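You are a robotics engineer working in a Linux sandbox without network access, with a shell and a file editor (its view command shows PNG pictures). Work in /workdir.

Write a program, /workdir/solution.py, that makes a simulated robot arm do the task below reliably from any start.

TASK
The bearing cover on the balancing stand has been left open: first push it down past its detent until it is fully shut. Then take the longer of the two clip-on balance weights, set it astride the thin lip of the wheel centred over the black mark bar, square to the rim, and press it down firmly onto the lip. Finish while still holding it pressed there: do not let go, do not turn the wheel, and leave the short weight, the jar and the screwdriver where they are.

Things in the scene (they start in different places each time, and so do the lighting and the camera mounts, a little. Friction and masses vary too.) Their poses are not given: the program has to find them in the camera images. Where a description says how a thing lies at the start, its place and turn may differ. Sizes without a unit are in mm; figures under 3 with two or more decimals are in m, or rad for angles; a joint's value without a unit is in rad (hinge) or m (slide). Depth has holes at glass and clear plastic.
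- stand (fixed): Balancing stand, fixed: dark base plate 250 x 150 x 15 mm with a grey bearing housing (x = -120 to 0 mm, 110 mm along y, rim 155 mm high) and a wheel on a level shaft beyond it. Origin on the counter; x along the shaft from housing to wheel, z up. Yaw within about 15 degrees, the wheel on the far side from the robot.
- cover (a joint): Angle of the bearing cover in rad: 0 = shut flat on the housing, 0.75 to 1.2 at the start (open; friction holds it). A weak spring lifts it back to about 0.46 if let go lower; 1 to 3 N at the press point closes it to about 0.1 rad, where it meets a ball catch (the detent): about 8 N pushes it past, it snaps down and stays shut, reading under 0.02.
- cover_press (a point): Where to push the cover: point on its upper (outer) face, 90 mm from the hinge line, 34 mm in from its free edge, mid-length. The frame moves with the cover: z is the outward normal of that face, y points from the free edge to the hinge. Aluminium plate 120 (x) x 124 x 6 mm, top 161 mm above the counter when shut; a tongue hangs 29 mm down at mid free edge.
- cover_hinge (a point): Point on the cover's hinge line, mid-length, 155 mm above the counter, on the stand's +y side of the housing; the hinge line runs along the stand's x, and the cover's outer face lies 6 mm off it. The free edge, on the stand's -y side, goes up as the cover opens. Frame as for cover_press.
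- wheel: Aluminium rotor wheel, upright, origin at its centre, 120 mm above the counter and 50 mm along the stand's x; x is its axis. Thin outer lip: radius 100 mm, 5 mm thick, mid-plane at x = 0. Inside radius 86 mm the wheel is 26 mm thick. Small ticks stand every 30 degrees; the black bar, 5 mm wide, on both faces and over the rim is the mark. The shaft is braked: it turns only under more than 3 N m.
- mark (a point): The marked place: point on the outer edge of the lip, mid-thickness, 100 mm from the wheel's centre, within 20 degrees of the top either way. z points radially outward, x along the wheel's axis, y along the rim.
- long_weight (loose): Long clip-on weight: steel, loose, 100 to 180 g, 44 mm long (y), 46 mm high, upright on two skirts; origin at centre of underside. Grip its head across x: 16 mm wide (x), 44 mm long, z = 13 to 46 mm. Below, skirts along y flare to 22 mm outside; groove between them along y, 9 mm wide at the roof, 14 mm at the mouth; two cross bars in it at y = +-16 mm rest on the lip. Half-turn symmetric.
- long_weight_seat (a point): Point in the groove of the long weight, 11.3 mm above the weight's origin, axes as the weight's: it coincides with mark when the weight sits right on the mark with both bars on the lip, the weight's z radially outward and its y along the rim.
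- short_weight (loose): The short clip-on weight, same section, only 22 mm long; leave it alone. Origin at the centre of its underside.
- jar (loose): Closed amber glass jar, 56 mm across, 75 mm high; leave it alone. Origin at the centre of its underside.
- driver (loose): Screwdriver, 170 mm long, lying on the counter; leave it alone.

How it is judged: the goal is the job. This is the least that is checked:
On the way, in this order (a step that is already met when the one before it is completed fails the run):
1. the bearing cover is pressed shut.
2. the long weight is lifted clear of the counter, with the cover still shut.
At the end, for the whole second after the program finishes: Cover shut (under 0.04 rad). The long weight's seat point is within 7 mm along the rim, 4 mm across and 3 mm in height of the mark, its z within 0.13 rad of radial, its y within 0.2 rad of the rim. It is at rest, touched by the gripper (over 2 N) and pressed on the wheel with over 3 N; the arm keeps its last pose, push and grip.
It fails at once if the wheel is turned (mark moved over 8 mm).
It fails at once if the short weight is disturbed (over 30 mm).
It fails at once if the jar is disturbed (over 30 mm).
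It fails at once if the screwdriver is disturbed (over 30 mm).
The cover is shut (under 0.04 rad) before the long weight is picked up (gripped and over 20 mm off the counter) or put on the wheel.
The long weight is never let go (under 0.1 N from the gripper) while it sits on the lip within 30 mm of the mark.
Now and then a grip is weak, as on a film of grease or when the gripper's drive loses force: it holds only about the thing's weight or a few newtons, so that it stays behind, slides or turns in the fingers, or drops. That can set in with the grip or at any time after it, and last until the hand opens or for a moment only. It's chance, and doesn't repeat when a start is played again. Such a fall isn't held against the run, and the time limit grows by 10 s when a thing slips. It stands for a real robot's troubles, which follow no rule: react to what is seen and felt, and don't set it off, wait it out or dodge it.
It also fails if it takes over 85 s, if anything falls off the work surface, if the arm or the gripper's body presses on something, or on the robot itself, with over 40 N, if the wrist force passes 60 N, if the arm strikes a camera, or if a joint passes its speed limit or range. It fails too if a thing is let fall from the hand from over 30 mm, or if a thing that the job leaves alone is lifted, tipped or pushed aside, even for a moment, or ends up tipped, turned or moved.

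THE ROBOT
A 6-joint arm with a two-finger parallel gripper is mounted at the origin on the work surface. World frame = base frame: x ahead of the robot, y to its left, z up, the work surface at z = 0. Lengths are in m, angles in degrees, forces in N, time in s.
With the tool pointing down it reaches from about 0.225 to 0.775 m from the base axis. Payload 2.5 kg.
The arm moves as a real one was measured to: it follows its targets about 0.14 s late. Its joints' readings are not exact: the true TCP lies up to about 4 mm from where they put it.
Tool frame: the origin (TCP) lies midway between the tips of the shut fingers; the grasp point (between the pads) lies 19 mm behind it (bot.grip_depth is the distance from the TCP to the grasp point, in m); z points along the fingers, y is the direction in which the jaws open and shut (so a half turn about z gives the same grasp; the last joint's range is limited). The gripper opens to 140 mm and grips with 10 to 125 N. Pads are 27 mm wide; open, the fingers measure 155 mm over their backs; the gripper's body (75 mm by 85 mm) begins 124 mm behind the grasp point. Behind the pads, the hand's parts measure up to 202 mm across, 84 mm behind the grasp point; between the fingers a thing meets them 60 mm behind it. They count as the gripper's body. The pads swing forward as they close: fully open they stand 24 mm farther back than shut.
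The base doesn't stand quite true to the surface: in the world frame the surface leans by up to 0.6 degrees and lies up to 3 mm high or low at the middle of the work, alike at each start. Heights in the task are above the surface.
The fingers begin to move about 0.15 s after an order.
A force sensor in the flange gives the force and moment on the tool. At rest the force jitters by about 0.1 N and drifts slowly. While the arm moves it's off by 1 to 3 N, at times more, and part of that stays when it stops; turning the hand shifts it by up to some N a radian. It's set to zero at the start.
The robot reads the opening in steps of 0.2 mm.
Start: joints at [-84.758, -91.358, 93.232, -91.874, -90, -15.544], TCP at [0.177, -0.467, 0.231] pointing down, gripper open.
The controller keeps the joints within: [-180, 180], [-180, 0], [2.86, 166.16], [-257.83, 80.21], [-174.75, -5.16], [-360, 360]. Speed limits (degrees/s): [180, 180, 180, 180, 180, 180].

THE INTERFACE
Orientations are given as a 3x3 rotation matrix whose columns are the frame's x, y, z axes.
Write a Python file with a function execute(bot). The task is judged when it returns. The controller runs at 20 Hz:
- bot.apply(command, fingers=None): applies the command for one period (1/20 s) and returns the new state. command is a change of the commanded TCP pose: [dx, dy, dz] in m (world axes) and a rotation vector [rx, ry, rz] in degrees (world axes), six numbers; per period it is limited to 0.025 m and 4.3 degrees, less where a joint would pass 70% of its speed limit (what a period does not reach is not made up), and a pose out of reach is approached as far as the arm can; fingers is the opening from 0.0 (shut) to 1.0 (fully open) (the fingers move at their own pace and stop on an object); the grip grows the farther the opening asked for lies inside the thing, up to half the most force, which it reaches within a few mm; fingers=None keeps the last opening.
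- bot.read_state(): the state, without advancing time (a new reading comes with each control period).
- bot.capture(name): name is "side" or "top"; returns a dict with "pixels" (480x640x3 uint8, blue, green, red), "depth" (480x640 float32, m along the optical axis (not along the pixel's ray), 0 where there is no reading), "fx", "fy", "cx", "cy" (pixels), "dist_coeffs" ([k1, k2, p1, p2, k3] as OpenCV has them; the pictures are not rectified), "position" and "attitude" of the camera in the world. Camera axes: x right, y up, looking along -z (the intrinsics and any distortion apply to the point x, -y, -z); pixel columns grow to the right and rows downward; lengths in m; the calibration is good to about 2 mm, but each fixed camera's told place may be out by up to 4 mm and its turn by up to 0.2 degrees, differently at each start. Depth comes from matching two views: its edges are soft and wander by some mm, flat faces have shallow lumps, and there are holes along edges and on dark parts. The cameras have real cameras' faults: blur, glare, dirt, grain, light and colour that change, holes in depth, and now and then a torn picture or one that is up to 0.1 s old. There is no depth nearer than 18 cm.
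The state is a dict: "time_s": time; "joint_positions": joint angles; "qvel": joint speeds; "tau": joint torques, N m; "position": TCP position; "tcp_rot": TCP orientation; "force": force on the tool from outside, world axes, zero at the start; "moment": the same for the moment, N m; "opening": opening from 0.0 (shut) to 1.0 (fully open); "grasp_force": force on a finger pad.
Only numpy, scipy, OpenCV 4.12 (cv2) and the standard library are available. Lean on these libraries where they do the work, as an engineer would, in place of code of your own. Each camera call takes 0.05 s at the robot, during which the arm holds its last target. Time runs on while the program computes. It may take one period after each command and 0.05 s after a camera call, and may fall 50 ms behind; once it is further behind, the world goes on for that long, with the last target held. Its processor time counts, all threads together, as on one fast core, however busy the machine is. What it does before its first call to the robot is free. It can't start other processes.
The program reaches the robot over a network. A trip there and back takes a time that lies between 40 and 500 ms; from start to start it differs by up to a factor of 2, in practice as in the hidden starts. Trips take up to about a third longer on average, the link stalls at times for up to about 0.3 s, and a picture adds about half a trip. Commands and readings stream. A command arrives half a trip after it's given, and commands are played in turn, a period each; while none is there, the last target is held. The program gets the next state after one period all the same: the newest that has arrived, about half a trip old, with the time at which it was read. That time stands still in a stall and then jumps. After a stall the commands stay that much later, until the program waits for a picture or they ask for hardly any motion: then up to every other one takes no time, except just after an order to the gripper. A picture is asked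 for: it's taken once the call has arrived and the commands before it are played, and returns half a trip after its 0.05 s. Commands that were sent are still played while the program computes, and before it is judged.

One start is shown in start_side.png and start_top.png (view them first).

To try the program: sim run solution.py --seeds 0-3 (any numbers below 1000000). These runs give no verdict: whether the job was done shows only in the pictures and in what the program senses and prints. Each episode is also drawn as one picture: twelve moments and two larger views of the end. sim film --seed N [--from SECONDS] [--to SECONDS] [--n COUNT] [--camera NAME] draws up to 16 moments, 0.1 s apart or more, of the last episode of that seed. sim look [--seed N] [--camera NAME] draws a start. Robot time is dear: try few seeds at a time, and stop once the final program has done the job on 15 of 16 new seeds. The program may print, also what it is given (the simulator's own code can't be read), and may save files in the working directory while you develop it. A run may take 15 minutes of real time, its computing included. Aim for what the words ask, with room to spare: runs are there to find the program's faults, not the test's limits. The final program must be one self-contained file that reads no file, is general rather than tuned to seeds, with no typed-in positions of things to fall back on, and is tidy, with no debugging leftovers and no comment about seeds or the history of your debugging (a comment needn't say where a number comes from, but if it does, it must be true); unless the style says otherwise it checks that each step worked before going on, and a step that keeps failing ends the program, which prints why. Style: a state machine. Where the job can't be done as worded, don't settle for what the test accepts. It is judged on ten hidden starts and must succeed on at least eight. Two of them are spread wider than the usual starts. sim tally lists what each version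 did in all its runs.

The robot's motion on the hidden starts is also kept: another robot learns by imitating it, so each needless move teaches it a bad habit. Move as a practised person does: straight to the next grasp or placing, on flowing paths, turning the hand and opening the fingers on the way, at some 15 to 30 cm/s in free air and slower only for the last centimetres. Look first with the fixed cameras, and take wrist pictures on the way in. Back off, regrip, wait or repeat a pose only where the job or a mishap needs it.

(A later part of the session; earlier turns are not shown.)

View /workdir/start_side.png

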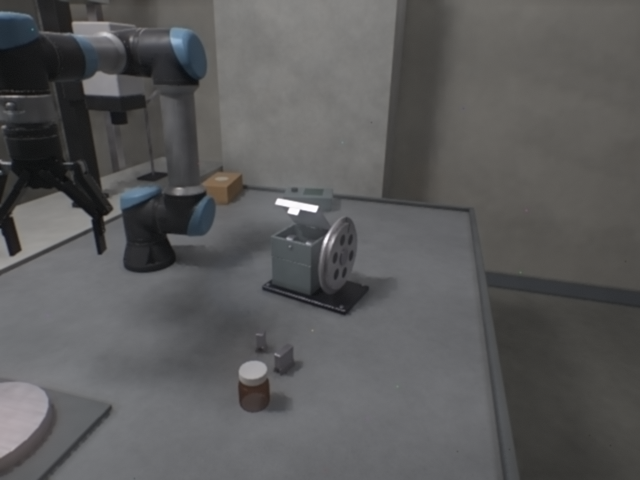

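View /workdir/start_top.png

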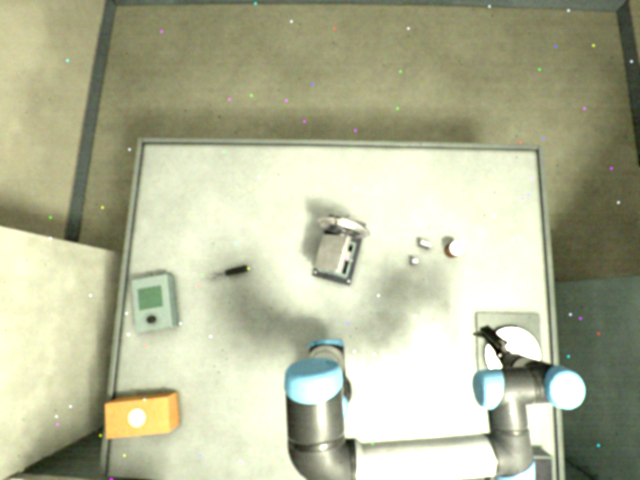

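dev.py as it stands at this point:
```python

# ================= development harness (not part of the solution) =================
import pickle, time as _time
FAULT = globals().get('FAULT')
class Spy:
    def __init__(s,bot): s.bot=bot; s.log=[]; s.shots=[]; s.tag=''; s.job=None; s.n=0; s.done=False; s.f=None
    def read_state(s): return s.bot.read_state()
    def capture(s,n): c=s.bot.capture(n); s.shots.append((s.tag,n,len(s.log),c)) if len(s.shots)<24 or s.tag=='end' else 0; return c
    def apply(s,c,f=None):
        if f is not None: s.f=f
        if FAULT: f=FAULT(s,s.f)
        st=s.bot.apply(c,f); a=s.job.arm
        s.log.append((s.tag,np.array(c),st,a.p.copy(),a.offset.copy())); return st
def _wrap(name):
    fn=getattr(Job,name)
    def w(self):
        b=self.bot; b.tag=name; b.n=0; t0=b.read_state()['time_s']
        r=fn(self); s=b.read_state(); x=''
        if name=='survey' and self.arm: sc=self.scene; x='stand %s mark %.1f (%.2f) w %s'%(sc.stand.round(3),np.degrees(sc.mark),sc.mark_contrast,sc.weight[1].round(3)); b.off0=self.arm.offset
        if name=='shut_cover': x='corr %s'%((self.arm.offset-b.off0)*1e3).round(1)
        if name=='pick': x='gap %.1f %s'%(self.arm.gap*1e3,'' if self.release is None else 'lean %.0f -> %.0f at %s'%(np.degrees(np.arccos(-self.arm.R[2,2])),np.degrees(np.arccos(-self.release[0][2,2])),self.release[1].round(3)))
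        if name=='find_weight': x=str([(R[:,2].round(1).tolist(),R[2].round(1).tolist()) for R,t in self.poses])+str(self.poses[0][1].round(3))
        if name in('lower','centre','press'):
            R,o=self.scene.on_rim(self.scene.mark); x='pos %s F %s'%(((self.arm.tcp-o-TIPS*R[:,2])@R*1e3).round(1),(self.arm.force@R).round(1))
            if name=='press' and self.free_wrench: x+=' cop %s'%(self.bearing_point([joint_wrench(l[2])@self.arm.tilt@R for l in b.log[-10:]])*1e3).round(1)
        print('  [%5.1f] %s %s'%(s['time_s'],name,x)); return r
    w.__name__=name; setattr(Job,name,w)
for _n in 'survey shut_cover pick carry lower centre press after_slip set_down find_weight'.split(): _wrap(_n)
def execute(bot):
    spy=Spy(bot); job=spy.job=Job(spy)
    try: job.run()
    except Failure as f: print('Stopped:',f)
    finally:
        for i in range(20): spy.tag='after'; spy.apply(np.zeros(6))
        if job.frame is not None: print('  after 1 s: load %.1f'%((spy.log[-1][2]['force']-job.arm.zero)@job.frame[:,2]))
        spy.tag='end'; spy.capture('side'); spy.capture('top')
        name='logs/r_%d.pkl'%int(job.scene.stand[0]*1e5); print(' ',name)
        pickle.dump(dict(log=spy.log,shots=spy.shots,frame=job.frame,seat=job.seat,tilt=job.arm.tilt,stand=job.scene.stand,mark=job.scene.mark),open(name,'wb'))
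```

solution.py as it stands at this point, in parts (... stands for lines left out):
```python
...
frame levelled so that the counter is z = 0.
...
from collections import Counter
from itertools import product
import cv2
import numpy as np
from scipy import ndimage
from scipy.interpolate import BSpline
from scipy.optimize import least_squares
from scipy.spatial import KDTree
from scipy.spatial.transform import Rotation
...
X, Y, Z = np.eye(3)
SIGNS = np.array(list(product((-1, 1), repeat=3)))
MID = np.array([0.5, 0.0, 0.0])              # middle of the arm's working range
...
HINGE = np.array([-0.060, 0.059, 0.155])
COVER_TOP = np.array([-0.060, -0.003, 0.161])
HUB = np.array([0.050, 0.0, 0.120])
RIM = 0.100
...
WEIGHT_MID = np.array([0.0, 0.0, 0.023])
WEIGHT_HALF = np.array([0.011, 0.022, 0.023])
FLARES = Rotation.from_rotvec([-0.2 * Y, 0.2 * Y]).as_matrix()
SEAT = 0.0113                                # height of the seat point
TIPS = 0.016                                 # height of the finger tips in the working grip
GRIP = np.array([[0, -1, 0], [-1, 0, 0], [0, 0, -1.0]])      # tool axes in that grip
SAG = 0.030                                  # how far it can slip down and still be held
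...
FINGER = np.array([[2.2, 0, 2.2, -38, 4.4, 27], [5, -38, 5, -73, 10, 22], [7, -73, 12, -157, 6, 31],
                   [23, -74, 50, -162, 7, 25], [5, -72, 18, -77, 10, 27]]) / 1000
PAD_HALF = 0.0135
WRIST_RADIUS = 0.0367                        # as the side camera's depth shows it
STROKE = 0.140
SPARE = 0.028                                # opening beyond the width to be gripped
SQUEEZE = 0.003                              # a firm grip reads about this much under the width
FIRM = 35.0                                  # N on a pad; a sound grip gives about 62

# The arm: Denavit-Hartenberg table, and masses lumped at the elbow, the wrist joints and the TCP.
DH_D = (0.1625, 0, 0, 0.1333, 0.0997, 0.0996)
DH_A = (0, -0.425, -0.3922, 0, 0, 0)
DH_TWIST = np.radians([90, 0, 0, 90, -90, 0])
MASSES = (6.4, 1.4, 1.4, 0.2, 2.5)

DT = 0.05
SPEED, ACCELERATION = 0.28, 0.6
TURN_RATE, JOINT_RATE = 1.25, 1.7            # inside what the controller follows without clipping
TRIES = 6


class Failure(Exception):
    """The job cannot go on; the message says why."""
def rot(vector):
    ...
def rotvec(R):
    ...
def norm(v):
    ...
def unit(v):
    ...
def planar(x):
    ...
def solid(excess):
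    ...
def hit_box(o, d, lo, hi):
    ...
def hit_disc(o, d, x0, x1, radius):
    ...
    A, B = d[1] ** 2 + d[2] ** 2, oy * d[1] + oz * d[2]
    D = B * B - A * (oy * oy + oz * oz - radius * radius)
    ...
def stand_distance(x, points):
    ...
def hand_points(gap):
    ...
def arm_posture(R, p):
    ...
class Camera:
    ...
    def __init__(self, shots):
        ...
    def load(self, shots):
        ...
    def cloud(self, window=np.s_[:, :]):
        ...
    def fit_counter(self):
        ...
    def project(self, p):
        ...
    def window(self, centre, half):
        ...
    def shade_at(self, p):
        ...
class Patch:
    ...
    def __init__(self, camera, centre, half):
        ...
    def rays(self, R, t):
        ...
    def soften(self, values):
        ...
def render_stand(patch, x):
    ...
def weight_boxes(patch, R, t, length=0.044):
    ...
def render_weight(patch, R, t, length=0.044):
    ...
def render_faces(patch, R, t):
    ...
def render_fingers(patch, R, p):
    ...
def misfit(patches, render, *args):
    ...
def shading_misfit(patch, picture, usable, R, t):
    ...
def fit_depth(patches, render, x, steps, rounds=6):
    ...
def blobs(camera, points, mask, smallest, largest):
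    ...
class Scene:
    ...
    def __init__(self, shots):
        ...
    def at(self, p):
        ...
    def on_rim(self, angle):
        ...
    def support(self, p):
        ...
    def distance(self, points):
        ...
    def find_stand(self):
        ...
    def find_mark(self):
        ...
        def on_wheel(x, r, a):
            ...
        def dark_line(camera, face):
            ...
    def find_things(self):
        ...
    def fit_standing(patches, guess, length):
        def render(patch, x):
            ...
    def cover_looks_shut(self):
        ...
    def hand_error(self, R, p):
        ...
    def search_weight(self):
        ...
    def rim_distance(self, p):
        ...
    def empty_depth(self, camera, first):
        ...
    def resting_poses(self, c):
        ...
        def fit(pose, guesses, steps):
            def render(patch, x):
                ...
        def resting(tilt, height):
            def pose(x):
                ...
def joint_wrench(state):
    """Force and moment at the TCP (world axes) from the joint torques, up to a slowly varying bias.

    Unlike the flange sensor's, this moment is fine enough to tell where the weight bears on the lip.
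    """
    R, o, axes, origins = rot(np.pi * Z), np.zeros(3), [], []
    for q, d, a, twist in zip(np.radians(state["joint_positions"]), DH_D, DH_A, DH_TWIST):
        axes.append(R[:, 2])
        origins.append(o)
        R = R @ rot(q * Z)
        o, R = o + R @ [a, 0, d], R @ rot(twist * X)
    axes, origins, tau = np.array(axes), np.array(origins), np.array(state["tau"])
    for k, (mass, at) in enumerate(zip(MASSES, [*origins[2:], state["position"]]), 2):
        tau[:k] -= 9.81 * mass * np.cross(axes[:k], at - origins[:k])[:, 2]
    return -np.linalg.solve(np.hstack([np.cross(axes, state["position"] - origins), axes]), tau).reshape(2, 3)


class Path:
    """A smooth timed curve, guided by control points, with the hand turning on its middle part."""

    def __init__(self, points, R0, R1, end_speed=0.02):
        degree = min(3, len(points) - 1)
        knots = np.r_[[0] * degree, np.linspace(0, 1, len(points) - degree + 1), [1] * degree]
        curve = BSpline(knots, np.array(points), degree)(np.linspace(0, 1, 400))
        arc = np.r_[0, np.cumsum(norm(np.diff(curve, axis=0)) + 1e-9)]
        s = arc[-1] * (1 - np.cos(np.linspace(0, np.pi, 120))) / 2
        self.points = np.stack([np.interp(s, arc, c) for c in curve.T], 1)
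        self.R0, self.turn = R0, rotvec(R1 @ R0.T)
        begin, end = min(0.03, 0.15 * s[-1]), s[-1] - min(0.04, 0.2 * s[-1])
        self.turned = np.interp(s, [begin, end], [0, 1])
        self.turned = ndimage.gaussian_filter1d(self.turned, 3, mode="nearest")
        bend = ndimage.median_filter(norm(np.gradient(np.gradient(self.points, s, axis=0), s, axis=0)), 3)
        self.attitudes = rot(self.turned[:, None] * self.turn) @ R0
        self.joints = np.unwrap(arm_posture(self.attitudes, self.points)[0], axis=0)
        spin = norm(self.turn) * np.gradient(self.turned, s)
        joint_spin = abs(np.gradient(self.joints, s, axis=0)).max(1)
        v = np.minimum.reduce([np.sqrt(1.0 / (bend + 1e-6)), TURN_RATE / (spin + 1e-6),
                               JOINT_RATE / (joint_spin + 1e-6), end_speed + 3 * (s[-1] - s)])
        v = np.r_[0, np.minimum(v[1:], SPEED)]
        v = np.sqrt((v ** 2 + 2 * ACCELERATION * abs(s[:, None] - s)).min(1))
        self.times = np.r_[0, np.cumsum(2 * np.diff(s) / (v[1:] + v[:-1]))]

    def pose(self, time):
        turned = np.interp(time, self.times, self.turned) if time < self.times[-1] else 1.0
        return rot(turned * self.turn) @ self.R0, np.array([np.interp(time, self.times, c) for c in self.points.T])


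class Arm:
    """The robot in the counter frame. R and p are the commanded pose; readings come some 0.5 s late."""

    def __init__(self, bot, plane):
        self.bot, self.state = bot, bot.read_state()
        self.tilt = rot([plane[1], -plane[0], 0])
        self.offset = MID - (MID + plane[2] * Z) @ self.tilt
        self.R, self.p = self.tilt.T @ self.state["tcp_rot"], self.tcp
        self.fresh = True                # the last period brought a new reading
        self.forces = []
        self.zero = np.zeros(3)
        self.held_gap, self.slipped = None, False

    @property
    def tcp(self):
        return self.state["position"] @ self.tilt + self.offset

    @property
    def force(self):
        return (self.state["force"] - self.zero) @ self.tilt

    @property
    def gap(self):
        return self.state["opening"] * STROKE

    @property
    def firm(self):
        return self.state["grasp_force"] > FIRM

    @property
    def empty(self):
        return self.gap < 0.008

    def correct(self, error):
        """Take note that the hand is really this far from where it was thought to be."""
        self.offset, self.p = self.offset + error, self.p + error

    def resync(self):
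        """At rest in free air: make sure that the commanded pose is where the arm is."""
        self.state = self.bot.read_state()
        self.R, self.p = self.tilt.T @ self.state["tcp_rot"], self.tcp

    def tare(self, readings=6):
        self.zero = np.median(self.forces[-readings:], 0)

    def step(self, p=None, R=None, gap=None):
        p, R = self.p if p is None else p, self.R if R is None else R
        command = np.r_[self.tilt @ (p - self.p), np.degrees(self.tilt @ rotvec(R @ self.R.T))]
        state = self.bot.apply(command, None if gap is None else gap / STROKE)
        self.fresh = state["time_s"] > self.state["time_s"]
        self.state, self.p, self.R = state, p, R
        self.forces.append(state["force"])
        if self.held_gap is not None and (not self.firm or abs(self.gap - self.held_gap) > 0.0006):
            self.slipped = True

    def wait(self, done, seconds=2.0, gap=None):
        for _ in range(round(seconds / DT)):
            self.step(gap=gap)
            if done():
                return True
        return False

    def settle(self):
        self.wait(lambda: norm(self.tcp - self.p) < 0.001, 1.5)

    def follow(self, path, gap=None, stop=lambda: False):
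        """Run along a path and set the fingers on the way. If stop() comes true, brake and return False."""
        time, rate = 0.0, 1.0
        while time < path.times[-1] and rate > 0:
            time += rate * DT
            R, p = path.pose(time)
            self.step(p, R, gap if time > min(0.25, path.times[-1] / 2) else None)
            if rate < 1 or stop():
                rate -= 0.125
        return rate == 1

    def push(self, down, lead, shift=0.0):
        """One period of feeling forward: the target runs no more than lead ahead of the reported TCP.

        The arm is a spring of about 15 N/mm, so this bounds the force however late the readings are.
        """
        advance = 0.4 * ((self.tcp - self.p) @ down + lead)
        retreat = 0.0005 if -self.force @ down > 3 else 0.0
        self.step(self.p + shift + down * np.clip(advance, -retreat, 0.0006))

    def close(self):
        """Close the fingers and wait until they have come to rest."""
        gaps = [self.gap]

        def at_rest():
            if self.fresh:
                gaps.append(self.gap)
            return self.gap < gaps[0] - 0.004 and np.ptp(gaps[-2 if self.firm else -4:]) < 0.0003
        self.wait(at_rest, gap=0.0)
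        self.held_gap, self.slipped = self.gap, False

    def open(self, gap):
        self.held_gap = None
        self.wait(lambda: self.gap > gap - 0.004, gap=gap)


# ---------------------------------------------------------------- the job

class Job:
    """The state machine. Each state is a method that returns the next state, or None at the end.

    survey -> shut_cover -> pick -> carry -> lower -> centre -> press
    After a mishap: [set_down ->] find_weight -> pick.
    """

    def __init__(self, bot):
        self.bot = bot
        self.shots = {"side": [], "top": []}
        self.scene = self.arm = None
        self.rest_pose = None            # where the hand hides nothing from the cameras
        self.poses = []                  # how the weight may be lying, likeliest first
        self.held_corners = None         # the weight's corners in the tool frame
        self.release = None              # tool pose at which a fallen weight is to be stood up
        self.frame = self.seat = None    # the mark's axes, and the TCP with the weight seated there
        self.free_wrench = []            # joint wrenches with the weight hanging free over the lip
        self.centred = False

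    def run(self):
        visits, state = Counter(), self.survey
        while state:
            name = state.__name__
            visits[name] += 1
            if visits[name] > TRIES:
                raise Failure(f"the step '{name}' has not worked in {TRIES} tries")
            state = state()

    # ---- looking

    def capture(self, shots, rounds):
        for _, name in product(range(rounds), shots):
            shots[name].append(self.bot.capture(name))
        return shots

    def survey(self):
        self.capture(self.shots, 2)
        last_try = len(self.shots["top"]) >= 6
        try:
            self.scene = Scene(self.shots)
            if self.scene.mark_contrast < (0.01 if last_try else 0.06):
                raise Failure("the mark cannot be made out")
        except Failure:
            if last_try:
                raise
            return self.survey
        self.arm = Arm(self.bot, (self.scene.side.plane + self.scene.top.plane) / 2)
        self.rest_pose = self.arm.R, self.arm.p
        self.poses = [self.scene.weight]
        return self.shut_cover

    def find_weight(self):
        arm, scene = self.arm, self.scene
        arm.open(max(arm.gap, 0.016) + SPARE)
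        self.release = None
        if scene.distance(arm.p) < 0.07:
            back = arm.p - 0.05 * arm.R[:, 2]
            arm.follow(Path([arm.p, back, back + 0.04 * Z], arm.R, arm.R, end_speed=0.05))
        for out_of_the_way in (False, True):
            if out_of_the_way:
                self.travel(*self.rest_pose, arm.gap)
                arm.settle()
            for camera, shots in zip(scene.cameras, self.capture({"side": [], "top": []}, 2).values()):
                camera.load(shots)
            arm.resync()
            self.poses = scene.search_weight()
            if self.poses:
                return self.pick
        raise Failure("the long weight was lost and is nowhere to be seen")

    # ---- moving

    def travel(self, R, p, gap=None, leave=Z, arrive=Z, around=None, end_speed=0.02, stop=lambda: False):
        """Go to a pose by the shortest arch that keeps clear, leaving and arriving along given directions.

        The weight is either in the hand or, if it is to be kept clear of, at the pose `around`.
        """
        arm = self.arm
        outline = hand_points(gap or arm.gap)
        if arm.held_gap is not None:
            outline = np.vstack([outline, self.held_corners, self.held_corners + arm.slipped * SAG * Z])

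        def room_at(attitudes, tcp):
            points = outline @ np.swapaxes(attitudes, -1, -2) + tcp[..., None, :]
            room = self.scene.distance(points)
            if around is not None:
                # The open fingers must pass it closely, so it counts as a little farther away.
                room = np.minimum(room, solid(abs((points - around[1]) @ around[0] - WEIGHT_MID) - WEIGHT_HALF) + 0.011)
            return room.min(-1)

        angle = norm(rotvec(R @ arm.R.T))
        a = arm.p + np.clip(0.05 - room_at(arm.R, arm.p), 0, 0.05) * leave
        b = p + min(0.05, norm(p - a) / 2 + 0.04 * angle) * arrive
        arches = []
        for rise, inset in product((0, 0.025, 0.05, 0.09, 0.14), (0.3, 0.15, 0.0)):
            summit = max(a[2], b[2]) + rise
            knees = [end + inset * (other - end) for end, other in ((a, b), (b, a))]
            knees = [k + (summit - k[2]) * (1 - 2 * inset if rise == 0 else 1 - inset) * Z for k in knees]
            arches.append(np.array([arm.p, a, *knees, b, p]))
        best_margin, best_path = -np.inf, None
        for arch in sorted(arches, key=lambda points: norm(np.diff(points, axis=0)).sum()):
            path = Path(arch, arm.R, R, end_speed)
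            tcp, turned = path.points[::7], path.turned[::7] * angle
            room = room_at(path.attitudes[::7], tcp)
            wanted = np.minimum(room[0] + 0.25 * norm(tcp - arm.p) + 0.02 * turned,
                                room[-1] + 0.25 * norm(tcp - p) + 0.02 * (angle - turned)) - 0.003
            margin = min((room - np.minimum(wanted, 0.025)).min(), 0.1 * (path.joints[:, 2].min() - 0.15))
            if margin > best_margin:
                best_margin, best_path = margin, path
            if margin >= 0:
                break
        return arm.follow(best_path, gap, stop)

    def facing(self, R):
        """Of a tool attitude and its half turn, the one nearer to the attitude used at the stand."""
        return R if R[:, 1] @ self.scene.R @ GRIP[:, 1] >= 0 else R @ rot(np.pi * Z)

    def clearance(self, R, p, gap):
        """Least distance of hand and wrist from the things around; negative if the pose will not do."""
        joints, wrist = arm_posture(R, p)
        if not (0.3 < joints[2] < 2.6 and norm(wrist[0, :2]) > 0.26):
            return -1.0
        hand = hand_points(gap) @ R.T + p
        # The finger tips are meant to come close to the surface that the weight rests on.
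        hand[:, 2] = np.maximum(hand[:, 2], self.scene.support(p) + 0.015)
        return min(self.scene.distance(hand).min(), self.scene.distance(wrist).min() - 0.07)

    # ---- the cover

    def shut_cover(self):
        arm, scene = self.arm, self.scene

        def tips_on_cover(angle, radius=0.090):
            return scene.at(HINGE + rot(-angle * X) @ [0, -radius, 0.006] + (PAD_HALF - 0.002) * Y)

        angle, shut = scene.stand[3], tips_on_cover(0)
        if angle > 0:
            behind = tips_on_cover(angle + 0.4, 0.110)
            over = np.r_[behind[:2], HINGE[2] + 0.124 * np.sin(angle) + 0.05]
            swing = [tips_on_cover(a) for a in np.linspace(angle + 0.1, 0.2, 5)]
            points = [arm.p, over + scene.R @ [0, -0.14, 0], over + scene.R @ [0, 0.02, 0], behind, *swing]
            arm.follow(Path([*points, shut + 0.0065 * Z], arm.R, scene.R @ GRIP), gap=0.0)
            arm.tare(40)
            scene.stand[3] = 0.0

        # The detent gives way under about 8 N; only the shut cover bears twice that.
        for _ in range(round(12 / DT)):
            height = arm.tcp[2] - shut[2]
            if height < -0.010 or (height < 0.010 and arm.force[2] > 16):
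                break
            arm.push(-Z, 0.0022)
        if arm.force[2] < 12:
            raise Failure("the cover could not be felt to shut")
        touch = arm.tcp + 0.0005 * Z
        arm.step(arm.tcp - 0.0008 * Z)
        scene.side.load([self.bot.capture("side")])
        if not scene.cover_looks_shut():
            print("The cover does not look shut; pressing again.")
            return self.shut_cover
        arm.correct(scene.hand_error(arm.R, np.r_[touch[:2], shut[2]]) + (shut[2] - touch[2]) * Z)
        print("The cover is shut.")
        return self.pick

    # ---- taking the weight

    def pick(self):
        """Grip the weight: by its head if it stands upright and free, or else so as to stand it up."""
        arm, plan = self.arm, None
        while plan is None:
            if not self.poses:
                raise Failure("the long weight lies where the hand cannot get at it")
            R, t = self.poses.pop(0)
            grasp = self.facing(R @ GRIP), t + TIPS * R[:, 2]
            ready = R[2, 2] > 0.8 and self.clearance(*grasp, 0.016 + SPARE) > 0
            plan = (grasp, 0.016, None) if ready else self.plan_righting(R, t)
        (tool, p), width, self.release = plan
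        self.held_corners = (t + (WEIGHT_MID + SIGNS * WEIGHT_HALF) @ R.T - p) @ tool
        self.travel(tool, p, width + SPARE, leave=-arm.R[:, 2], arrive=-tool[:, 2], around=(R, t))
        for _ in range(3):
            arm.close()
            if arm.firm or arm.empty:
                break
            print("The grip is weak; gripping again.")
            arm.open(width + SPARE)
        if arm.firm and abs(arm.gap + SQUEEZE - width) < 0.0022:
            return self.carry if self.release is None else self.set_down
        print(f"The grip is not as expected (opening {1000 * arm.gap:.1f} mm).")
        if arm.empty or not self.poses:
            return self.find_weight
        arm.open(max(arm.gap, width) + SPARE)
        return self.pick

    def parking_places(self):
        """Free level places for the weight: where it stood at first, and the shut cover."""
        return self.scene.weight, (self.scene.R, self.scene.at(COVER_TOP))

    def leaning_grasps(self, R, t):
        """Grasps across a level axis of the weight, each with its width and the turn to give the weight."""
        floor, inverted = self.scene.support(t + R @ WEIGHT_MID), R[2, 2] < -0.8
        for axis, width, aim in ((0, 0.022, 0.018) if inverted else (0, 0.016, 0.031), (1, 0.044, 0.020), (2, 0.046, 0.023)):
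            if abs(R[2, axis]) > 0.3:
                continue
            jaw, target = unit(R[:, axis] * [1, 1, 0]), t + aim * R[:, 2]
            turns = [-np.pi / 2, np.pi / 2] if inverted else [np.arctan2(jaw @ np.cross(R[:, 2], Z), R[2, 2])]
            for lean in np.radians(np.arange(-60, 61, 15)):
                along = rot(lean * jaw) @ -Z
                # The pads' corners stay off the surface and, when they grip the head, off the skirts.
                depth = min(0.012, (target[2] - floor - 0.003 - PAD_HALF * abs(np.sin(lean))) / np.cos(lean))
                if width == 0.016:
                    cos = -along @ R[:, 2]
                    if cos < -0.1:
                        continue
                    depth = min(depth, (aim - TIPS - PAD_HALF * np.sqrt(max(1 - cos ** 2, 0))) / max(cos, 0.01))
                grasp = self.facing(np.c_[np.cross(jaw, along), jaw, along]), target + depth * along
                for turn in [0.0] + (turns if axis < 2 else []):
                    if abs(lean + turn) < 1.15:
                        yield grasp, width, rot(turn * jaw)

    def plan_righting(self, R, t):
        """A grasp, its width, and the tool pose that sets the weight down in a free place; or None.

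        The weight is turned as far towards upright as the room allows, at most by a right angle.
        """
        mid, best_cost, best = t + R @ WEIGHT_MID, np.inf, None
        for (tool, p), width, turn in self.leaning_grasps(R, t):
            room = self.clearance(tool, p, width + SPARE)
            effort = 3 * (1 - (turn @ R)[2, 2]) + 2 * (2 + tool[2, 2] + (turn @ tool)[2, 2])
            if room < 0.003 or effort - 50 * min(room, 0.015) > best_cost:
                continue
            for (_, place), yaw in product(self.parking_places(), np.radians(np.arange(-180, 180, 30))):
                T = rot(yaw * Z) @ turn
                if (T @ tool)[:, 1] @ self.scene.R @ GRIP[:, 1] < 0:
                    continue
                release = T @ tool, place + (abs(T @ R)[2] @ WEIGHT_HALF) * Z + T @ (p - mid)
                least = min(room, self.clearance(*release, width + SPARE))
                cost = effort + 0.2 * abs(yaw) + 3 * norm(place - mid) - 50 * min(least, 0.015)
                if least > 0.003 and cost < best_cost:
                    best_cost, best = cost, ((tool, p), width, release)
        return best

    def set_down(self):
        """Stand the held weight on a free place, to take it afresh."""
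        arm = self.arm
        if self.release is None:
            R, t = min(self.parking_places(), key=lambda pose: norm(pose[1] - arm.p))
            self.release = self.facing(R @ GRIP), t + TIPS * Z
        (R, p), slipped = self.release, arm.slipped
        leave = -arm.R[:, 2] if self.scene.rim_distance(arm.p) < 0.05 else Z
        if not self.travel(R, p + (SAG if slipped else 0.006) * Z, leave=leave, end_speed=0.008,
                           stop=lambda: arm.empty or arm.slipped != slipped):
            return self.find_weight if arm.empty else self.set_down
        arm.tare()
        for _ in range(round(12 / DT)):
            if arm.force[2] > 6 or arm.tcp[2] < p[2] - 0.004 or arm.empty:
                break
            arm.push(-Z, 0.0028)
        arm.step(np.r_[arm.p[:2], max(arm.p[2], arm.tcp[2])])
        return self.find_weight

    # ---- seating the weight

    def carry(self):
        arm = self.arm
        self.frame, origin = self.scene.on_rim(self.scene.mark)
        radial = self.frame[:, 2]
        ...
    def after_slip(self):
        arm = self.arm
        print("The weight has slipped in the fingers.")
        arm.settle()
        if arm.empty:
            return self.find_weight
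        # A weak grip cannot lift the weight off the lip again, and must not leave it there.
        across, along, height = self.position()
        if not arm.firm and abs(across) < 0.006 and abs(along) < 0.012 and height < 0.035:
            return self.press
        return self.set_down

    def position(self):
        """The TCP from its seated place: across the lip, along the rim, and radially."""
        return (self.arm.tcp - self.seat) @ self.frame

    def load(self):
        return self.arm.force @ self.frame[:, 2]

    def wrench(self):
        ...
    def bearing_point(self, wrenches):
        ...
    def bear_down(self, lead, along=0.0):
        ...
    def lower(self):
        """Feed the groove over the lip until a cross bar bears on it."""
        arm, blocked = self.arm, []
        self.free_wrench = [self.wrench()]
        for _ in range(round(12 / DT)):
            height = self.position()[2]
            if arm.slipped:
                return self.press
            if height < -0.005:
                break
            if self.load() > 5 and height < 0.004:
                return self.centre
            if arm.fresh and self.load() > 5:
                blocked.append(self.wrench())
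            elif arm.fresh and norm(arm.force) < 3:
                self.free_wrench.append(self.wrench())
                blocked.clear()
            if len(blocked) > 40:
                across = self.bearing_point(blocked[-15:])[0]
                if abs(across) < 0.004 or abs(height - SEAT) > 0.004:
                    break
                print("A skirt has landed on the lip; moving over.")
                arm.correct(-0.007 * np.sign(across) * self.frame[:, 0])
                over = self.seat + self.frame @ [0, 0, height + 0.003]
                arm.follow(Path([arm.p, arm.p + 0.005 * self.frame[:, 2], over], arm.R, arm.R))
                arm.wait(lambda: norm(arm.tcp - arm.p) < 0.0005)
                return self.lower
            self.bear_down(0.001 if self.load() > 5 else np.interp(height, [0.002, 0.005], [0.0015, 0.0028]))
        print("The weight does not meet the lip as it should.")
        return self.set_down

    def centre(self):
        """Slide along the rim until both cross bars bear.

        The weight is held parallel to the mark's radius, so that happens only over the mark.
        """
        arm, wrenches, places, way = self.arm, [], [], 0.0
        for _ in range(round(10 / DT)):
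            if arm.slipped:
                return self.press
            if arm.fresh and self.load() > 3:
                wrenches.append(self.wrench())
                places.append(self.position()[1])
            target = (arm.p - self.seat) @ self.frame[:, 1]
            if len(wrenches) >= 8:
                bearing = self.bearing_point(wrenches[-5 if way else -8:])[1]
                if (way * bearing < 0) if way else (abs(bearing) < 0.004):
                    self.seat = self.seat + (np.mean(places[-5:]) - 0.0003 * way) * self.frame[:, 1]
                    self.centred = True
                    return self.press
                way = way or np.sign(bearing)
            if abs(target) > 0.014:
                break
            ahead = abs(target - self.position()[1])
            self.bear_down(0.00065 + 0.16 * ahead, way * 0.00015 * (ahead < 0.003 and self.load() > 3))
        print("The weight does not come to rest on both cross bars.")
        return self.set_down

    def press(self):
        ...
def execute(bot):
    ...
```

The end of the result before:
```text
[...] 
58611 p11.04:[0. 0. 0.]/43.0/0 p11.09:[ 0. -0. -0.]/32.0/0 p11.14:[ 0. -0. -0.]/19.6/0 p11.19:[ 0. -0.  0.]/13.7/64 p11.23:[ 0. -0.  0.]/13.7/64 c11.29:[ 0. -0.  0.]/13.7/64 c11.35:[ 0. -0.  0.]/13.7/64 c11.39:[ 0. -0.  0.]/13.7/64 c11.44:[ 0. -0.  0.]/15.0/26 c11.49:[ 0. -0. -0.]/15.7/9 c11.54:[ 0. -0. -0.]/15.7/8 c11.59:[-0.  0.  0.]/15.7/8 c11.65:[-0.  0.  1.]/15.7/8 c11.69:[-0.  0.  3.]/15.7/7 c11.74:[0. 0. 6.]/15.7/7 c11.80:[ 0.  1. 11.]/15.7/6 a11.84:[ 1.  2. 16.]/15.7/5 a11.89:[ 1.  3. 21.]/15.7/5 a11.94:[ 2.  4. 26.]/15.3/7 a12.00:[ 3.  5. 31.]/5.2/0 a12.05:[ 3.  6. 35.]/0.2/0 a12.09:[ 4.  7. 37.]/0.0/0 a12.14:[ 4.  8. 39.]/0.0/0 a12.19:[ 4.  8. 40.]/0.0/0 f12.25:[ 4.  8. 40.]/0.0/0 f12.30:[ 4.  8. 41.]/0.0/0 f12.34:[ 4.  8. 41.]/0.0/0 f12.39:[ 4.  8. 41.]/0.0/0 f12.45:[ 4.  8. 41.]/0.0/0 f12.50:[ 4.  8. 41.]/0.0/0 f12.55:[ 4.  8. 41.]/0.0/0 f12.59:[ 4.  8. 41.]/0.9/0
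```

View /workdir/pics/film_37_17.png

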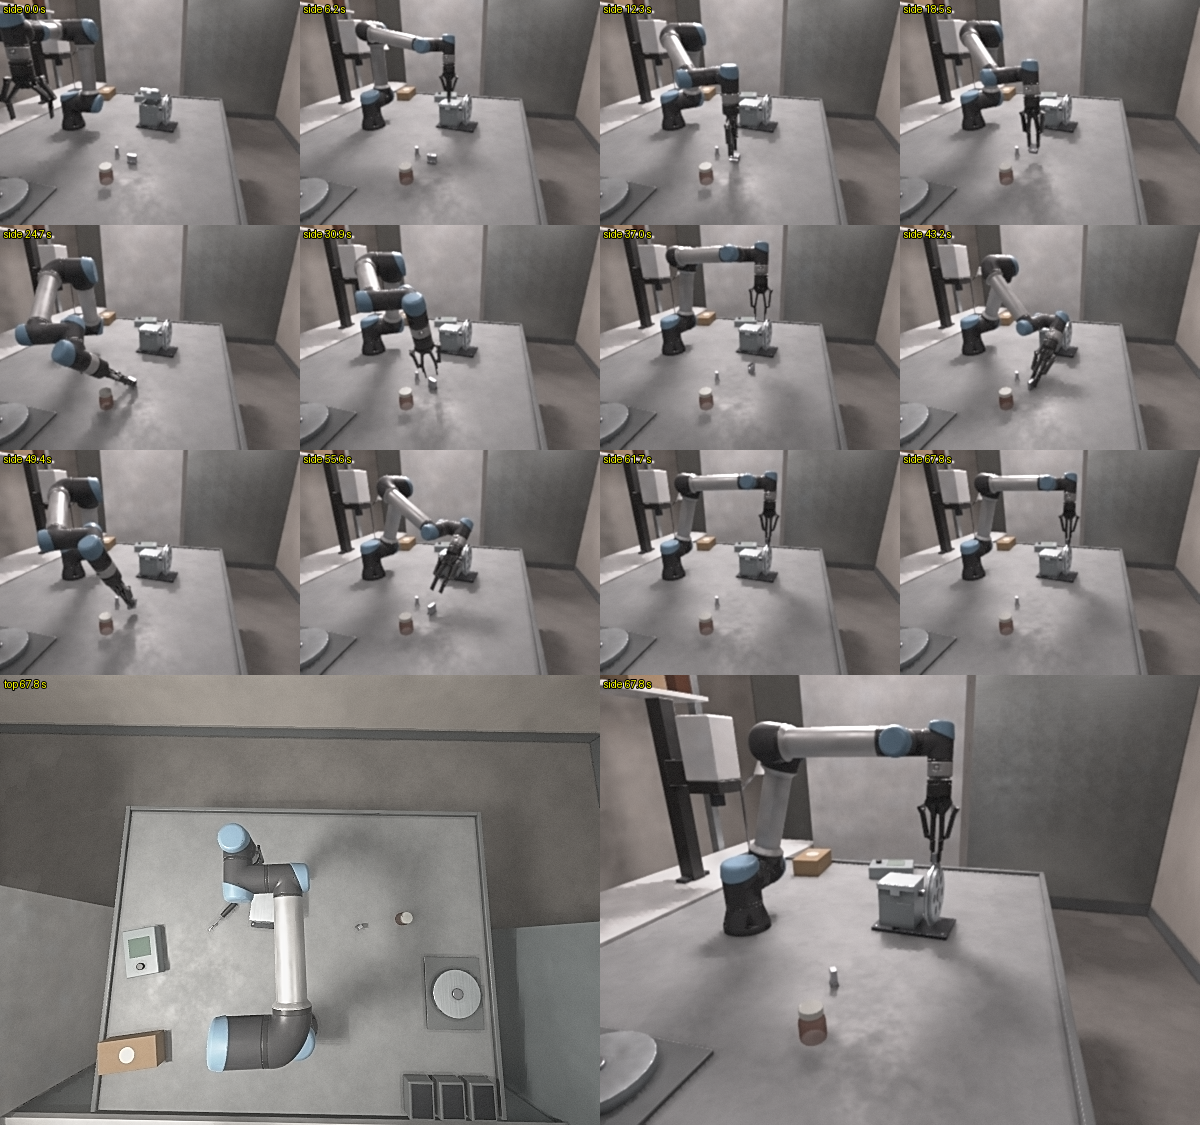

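```bash
cd /workdir; python3 - <<'EOF'
s=open('solution.py').read()
def rep(a,b):
    global s
    assert s.count(a)==1,(s.count(a),a); s=s.replace(a,b)
def between(a,b,new):
    global s
    i=s.index(a); j=s.index(b,i); s=s[:i]+new+s[j:]
rep("FIRM = 35.0 ","FIRM = 50.0 ")
between('''        time, rate = 0.0, 1.0''','''    def push(''','''        time, rate = 0.0, 1.0
        while time < path.times[-1] and rate > 0:
            time += rate * DT
            R, p = path.pose(time)
            speed = (norm(p - self.p) + 0.15 * norm(rotvec(R @ self.R.T))) / DT
            self.step(p, R, gap if time > min(0.25, path.times[-1] / 2) else None)
            if rate < 1 or stop():
                rate *= max(0.0, 1 - BRAKING * DT / (speed + 1e-6))
        return rate == 1

''')
rep("SPEED, ACCELERATION = 0.28, 0.6","SPEED, ACCELERATION, BRAKING = 0.28, 0.6, 1.5")
rep('''        outline = hand_points(gap or arm.gap)
        if arm.held_gap is not None:
''','''        outline, holding = hand_points(gap or arm.gap), arm.held_gap is not None
        if holding:
''')
rep('''        arches = []
''','''        # A held weight goes straight up at first, so that it is not tipped over if it stays behind.
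        arches, start = [], np.linspace(arm.p, a, 4 if holding else 2)
''')
rep("np.array([arm.p, a, *knees, b, p])","np.array([*start, *knees, b, p])")
rep('''        self.held_corners = None ''','''        self.grasp = self.width = None   # tool pose and width of the present grip
        self.held_corners = None ''')
between('''        (tool, p), width, self.release = plan''','''    def parking_places''','''        self.grasp, self.width, self.release = plan
        tool, p = self.grasp
        self.held_corners = (t + (WEIGHT_MID + SIGNS * WEIGHT_HALF) @ R.T - p) @ tool
        self.travel(tool, p, self.width + SPARE, leave=-arm.R[:, 2], arrive=-tool[:, 2], around=(R, t))
        return self.grip

    def grip(self):
        arm = self.arm
        arm.close()
        if arm.empty:
            print("The fingers have closed on nothing.")
            return self.find_weight
        if not arm.firm:
            print("The grip is weak; gripping again.")
            arm.open(self.width + SPARE)
            return self.grip
        if abs(arm.gap + SQUEEZE - self.width) > 0.0022:
            print("The weight does not lie as thought.")
            arm.open(self.width + SPARE)
            return self.pick if self.poses else self.find_weight
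        return self.carry if self.release is None else self.set_down

''')
between('''    def set_down(self):''','''    # ---- seating''','''    def just_above(self, R, p):
        """Whether the hand can get to this pose by a short way straight down."""
        arm = self.arm
        return norm((arm.p - p)[:2]) < 0.004 and arm.p[2] - p[2] < SAG + 0.005 and norm(rotvec(R @ arm.R.T)) < 0.1

    def touch_down(self, height):
        """Lower the held weight until it bears on something or the TCP is a little below this height."""
        arm = self.arm
        arm.tare()
        for _ in range(round(12 / DT)):
            if arm.force[2] > 6 or arm.tcp[2] < height - 0.003 or arm.empty:
                break
            arm.push(-Z, 0.0028)
        arm.step(np.r_[arm.p[:2], max(arm.p[2], arm.tcp[2])])

    def set_down(self):
        """Stand the held weight on a free place, to take it afresh."""
        arm = self.arm
        if self.release is None:
            R, t = min(self.parking_places(), key=lambda pose: norm(pose[1] - arm.p))
            self.release = self.facing(R @ GRIP), t + TIPS * Z
        (R, p), slipped = self.release, arm.slipped
        leave = -arm.R[:, 2] if self.scene.rim_distance(arm.p) < 0.05 else Z
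        if not self.just_above(R, p) and not self.travel(
                R, p + (SAG if slipped else 0.006) * Z, leave=leave, end_speed=0.008,
                stop=lambda: arm.empty or arm.slipped != slipped):
            return self.find_weight if arm.empty else self.set_down
        self.touch_down(p[2])
        return self.find_weight

''')
rep('''            return self.press
        return self.set_down

    def position''','''            return self.press
        R, p = self.grasp
        if self.just_above(R, p) and self.scene.rim_distance(p) > 0.05:
            self.touch_down(p[2] + 0.003)
            arm.open(self.width + SPARE)
            arm.follow(Path([arm.p, p], arm.R, R))
            return self.grip
        return self.set_down

    def position''')
rep("- 0.0003 * way)","- 0.0006 * way)")
rep("survey -> shut_cover -> pick -> carry -> lower -> centre -> press\n    After a mishap: [set_down ->] find_weight -> pick.","survey -> shut_cover -> pick -> grip -> carry -> lower -> centre -> press\n    After a slip: after_slip -> grip, or [set_down ->] find_weight -> pick.\n    A weight that has fallen over: pick -> grip -> set_down -> find_weight.")
rep("TRIES = 6","TRIES = 8")
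open('solution.py','w').write(s)
d=open('dev.py').read()
d=d.replace("if name=='pick': x=","if name=='grip': x=").replace("shut_cover pick carry","shut_cover pick grip carry")
open('dev.py','w').write(d)
EOF
cat > f2.py <<'EOF'

def FAULT(s,f):
    import os
    j=s.job; a=j.arm
    if not hasattr(s,'mode'):
        i=0
        while True:
            try: os.mkdir('lock/%d'%i); break
            except FileExistsError: i+=1
        s.mode=open('modes').read().split()[i]; s.k=0; print('  MODE',s.mode)
    m=s.mode
    if s.done: return f
    h=((a.p-j.seat)@j.frame[:,2]) if j.seat is not None else 1
    if m=='bias' and s.tag=='carry': s.done=True; a.offset=a.offset+.007*j.frame[:,0]
    if m in('blip','lipdrop','airblip'):
        if s.k or (m=='blip' and s.tag=='lower' and h<.008) or (m=='lipdrop' and s.tag=='carry' and norm(a.p-j.seat)<.024) or (m=='airblip' and s.tag=='carry' and norm(a.p-j.seat)<.2):
            s.k+=1
            if s.k>{'blip':3,'lipdrop':8,'airblip':1}[m]: s.done=True; return f
            return (.0175 if m!='airblip' else .0163)/.14
    if m in('weaklip','weaklift'):
        if s.k or (m=='weaklip' and s.tag=='lower' and h<.008) or (m=='weaklift' and s.tag=='carry'):
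            s.k+=1
            if f>.05: s.done=True; return f
            return .0157/.14
    return f
EOF
rm -rf lock; mkdir lock; echo bias blip weaklip weaklift airblip lipdrop > modes; cat solution.py f2.py dev.py > d.py; sim run d.py --seeds 18-23
```

```text
seed 18: ran (21.97 s, 0.53 s of it while the program computed)
  peaks (forces smoothed over 0.04 s; joint_speed as a share of its limit): {'wrist_N': 24.13, 'joint_speed': 0.27}
  printed:
      [  1.7] survey stand [ 0.644  0.077 -0.21   1.185] mark -1.9 (0.23) w [ 0.465 -0.256  0.   ]
      MODE weaklip
    The cover is shut.
      [  9.1] shut_cover corr [-0.8 -1.1 -1.1]
      [ 11.5] pick 
      [ 12.1] grip gap 13.7 
      [ 15.1] carry 
      [ 16.3] lower pos [-0.1 -0.   7.6] F [0.4 0.1 0.3]
    The weight is pressed on the mark with 17 N.
      [ 18.9] press pos [ 0.4  0.1 -1.1] F [-2.9 -0.2 17.4] cop [-2.4 -7.7]
      after 1 s: load 18.5
      logs/r_64392.pkl
seed 19: ran (19.17 s, 0.5 s of it while the program computed)
  peaks (forces smoothed over 0.04 s; joint_speed as a share of its limit): {'wrist_N': 28.49, 'joint_speed': 0.3}
  printed:
      [  1.6] survey stand [ 0.538  0.044 -0.221  0.883] mark -8.4 (0.46) w [ 0.618 -0.194  0.   ]
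      MODE bias
    The cover is shut.
      [  7.1] shut_cover corr [ 0.1  0.7 -4.5]
      [  9.4] pick 
      [  9.9] grip gap 13.7 
      [ 12.4] carry 
      [ 15.1] lower pos [ 7.1 -0.  -0. ] F [-1.4 -0.3  6.4]
      [ 15.4] centre pos [ 7.2 -0.  -0.2] F [-2.1 -0.4 10.7]
    The weight is pressed on the mark with 13 N.
      [ 16.2] press pos [ 7.3 -0.1 -0.3] F [-2.6 -0.4 12.9] cop [-0.3 -4.7]
      after 1 s: load 12.9
      logs/r_53760.pkl
seed 20: ran (34.83 s, 0.71 s of it while the program computed)
  peaks (forces smoothed over 0.04 s; joint_speed as a share of its limit): {'wrist_N': 25.72, 'joint_speed': 0.54}
  printed:
      [  1.6] survey stand [ 0.608 -0.016  0.016  0.935] mark 17.0 (0.20) w [ 0.433 -0.197  0.   ]
      MODE blip
    The cover is shut.
      [  7.2] shut_cover corr [-1.3 -1.9 -3.8]
      [  9.4] pick 
      [  9.9] grip gap 13.7 
      [ 12.8] carry 
      [ 14.0] lower pos [-0.   0.1  7.4] F [-0.1 -0.2  1. ]
    The weight has shifted in the fingers.
      [ 14.2] press pos [-0.   0.1  6.4] F [0.2 2.5 0.1] cop [-18.2 -14. ]
      [ 20.3] set_down 
      [ 23.0] find_weight [([0.0, 0.0, 1.0], [0.0, 0.0, 1.0]), ([0.1, 1.0, 0.0], [0.0, 1.0, 0.0]), ([0.0, -1.0, 0.0], [0.0, 1.0, 0.0]), ([-0.0, -0.0, -1.0], [0.0, 0.0, -1.0])][ 0.55  -0.008  0.161]
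      [ 24.1] pick 
      [ 24.6] grip gap 13.7 
      [ 26.6] carry 
      [ 29.1] lower pos [0.  0.1 0.4] F [-1.2  0.5  5.1]
      [ 30.6] centre pos [0.3 2.3 0.2] F [-1.2 -1.9  7.6]
    The weight is pressed on the mark with 10 N.
      [ 31.9] press pos [0.4 1.8 0.1] F [-1.4  1.4 10.2] cop [-3.8 -3.5]
      after 1 s: load 10.9
      logs/r_60835.pkl
seed 21: ran (35.98 s, 0.73 s of it while the program computed)
  peaks (forces smoothed over 0.04 s; joint_speed as a share of its limit): {'wrist_N': 30.26, 'joint_speed': 0.31}
  printed:
      [  1.7] survey stand [ 0.509  0.139 -0.199  1.021] mark -19.3 (0.33) w [ 0.574 -0.337  0.   ]
      MODE weaklift
    The cover is shut.
      [  8.9] shut_cover corr [ 0.4 -1.4  1. ]
      [ 11.9] pick 
      [ 12.4] grip gap 13.7 
      [ 12.9] carry 
    The weight has slipped in the fingers.
      [ 13.3] after_slip 
      [ 19.9] set_down 
      [ 22.8] find_weight [([0.0, 0.0, 1.0], [0.0, 0.0, 1.0]), ([0.0, 0.0, -1.0], [0.0, 0.0, -1.0]), ([-0.9, -0.4, 0.0], [0.0, 1.0, 0.0]), ([0.9, 0.3, 0.0], [0.0, 1.0, 0.0])][ 0.573 -0.335  0.   ]
      [ 23.9] pick 
      [ 24.4] grip gap 13.7 
      [ 27.6] carry 
      [ 30.5] lower pos [ 0.1 -0.1 -0.4] F [-0.8  0.   5.6]
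      [ 32.2] centre pos [ 0.5 -2.8 -0.7] F [ 0.1  2.3 10.2]
    The weight is pressed on the mark with 13 N.
      [ 32.9] press pos [ 0.6 -2.2 -0.8] F [-0.2 -1.7 12.9] cop [-1.2  6.2]
      after 1 s: load 13.3
      logs/r_50857.pkl
seed 22: ran (60.1 s, 1.51 s of it while the program computed)
  peaks (forces smoothed over 0.04 s; joint_speed as a share of its limit): {'wrist_N': 28.8, 'joint_speed': 0.41}
  printed:
      [  2.1] survey stand [0.571 0.005 0.072 0.956] mark -19.5 (0.22) w [ 0.456 -0.181  0.   ]
      MODE airblip
    The cover is shut.
      [  8.5] shut_cover corr [-1.9 -3.6 -3.4]
      [ 10.6] pick 
      [ 11.3] grip gap 13.7 
      [ 12.7] carry 
    The weight has slipped in the fingers.
      [ 13.2] after_slip 
      [ 20.6] set_down 
      [ 24.0] find_weight [([-0.2, 1.0, 0.0], [0.0, 1.0, 0.0]), ([0.3, -0.9, 0.0], [0.0, 1.0, 0.0]), ([0.0, 0.0, 1.0], [0.0, 0.0, 1.0]), ([0.0, -0.0, -1.0], [0.0, 0.0, -1.0])][ 0.521 -0.034  0.183]
      [ 25.4] pick 
      [ 26.1] grip gap 13.7 lean 45 -> 45 at [0.51  0.003 0.187]
      [ 30.5] set_down 
      [ 34.1] find_weight [([0.2, -1.0, 0.0], [0.0, 1.0, 0.0]), ([-0.3, 0.9, 0.0], [0.0, 1.0, 0.0]), ([0.0, 0.0, 1.0], [0.0, 0.0, 1.0]), ([0.0, -0.0, -1.0], [0.0, 0.0, -1.0])][0.503 0.02  0.183]
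      [ 35.2] pick 
      [ 35.8] grip gap 13.5 lean 45 -> 45 at [ 0.513 -0.008  0.187]
      [ 40.2] set_down 
      [ 43.8] find_weight [([0.0, 0.0, 1.0], [0.0, 0.0, 1.0]), ([-0.4, 0.9, 0.0], [0.0, 1.0, 0.0]), ([0.2, -1.0, 0.0], [0.0, 1.0, 0.0]), ([0.0, -0.0, -1.0], [0.0, 0.0, -1.0])][ 0.512 -0.002  0.161]
      [ 45.1] pick 
      [ 45.8] grip gap 13.7 
      [ 46.0] carry 
    The weight has slipped in the fingers.
      [ 48.6] after_slip 
      [ 49.3] grip gap 13.7 
      [ 51.3] carry 
      [ 54.5] lower pos [ 0.  -0.1  0.1] F [-1.4  0.3  5.6]
      [ 56.0] centre pos [ 0.3  1.8 -0.1] F [ 0.  -1.4  9. ]
    The weight is pressed on the mark with 11 N.
      [ 56.8] press pos [ 0.4  1.5 -0.2] F [ 0.   2.4 11.3] cop [ -0.7 -12.2]
      after 1 s: load 11.6
      logs/r_57119.pkl
seed 23: ran (43.29 s, 1.29 s of it while the program computed)
  peaks (forces smoothed over 0.04 s; joint_speed as a share of its limit): {'wrist_N': 24.48, 'joint_speed': 0.4}
  printed:
      [  2.2] survey stand [ 0.659  0.087 -0.192  1.051] mark -14.4 (0.28) w [ 0.539 -0.259  0.   ]
      MODE lipdrop
    The cover is shut.
      [  9.0] shut_cover corr [-4.1 -2.3 -4. ]
      [ 11.4] pick 
      [ 12.1] grip gap 13.7 
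      [ 14.9] carry 
    The weight has slipped in the fingers.
      [ 15.2] after_slip 
      [ 15.3] press pos [-0.  -0.  14.1] F [0.2 0.8 1.6]
      [ 19.0] find_weight [([-0.4, -0.9, 0.0], [0.0, 1.0, 0.0]), ([0.0, 0.0, 1.0], [0.0, 0.0, 1.0]), ([0.0, 0.0, -1.0], [0.0, 0.0, -1.0]), ([0.5, 0.9, 0.0], [0.0, 1.0, 0.0])][ 0.671 -0.106  0.022]
      [ 21.3] pick 
      [ 21.9] grip gap 13.5 lean 45 -> 45 at [ 0.536 -0.264  0.026]
      [ 26.2] set_down 
      [ 29.8] find_weight [([0.0, 0.0, 1.0], [0.0, 0.0, 1.0]), ([0.4, 0.9, 0.0], [0.0, 1.0, 0.0]), ([-0.3, -0.9, 0.0], [0.0, 1.0, 0.0]), ([0.0, 0.0, -1.0], [0.0, 0.0, -1.0])][ 0.539 -0.26  -0.   ]
      [ 31.2] pick 
      [ 31.8] grip gap 13.7 
      [ 34.7] carry 
      [ 37.9] lower pos [ 0.1 -0.   0.4] F [-0.6 -0.3  5.9]
      [ 39.2] centre pos [0.3 1.1 0.3] F [ 0.3 -2.1  8.5]
    The weight is pressed on the mark with 10 N.
      [ 39.9] press pos [0.4 1.  0.2] F [-0.2  1.6 10.1] cop [-12.7 -15.2]
      after 1 s: load 9.5
      logs/r_65915.pkl
seed 18 drawn, picture: /workdir/pics/film_43_18.png
seed 19 drawn, picture: /workdir/pics/film_43_19.png
seed 20 drawn, picture: /workdir/pics/film_43_20.png
seed 21 drawn, picture: /workdir/pics/film_43_21.png
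seed 22 drawn, picture: /workdir/pics/film_43_22.png
seed 23 drawn, picture: /workdir/pics/film_43_23.png
6 run
```

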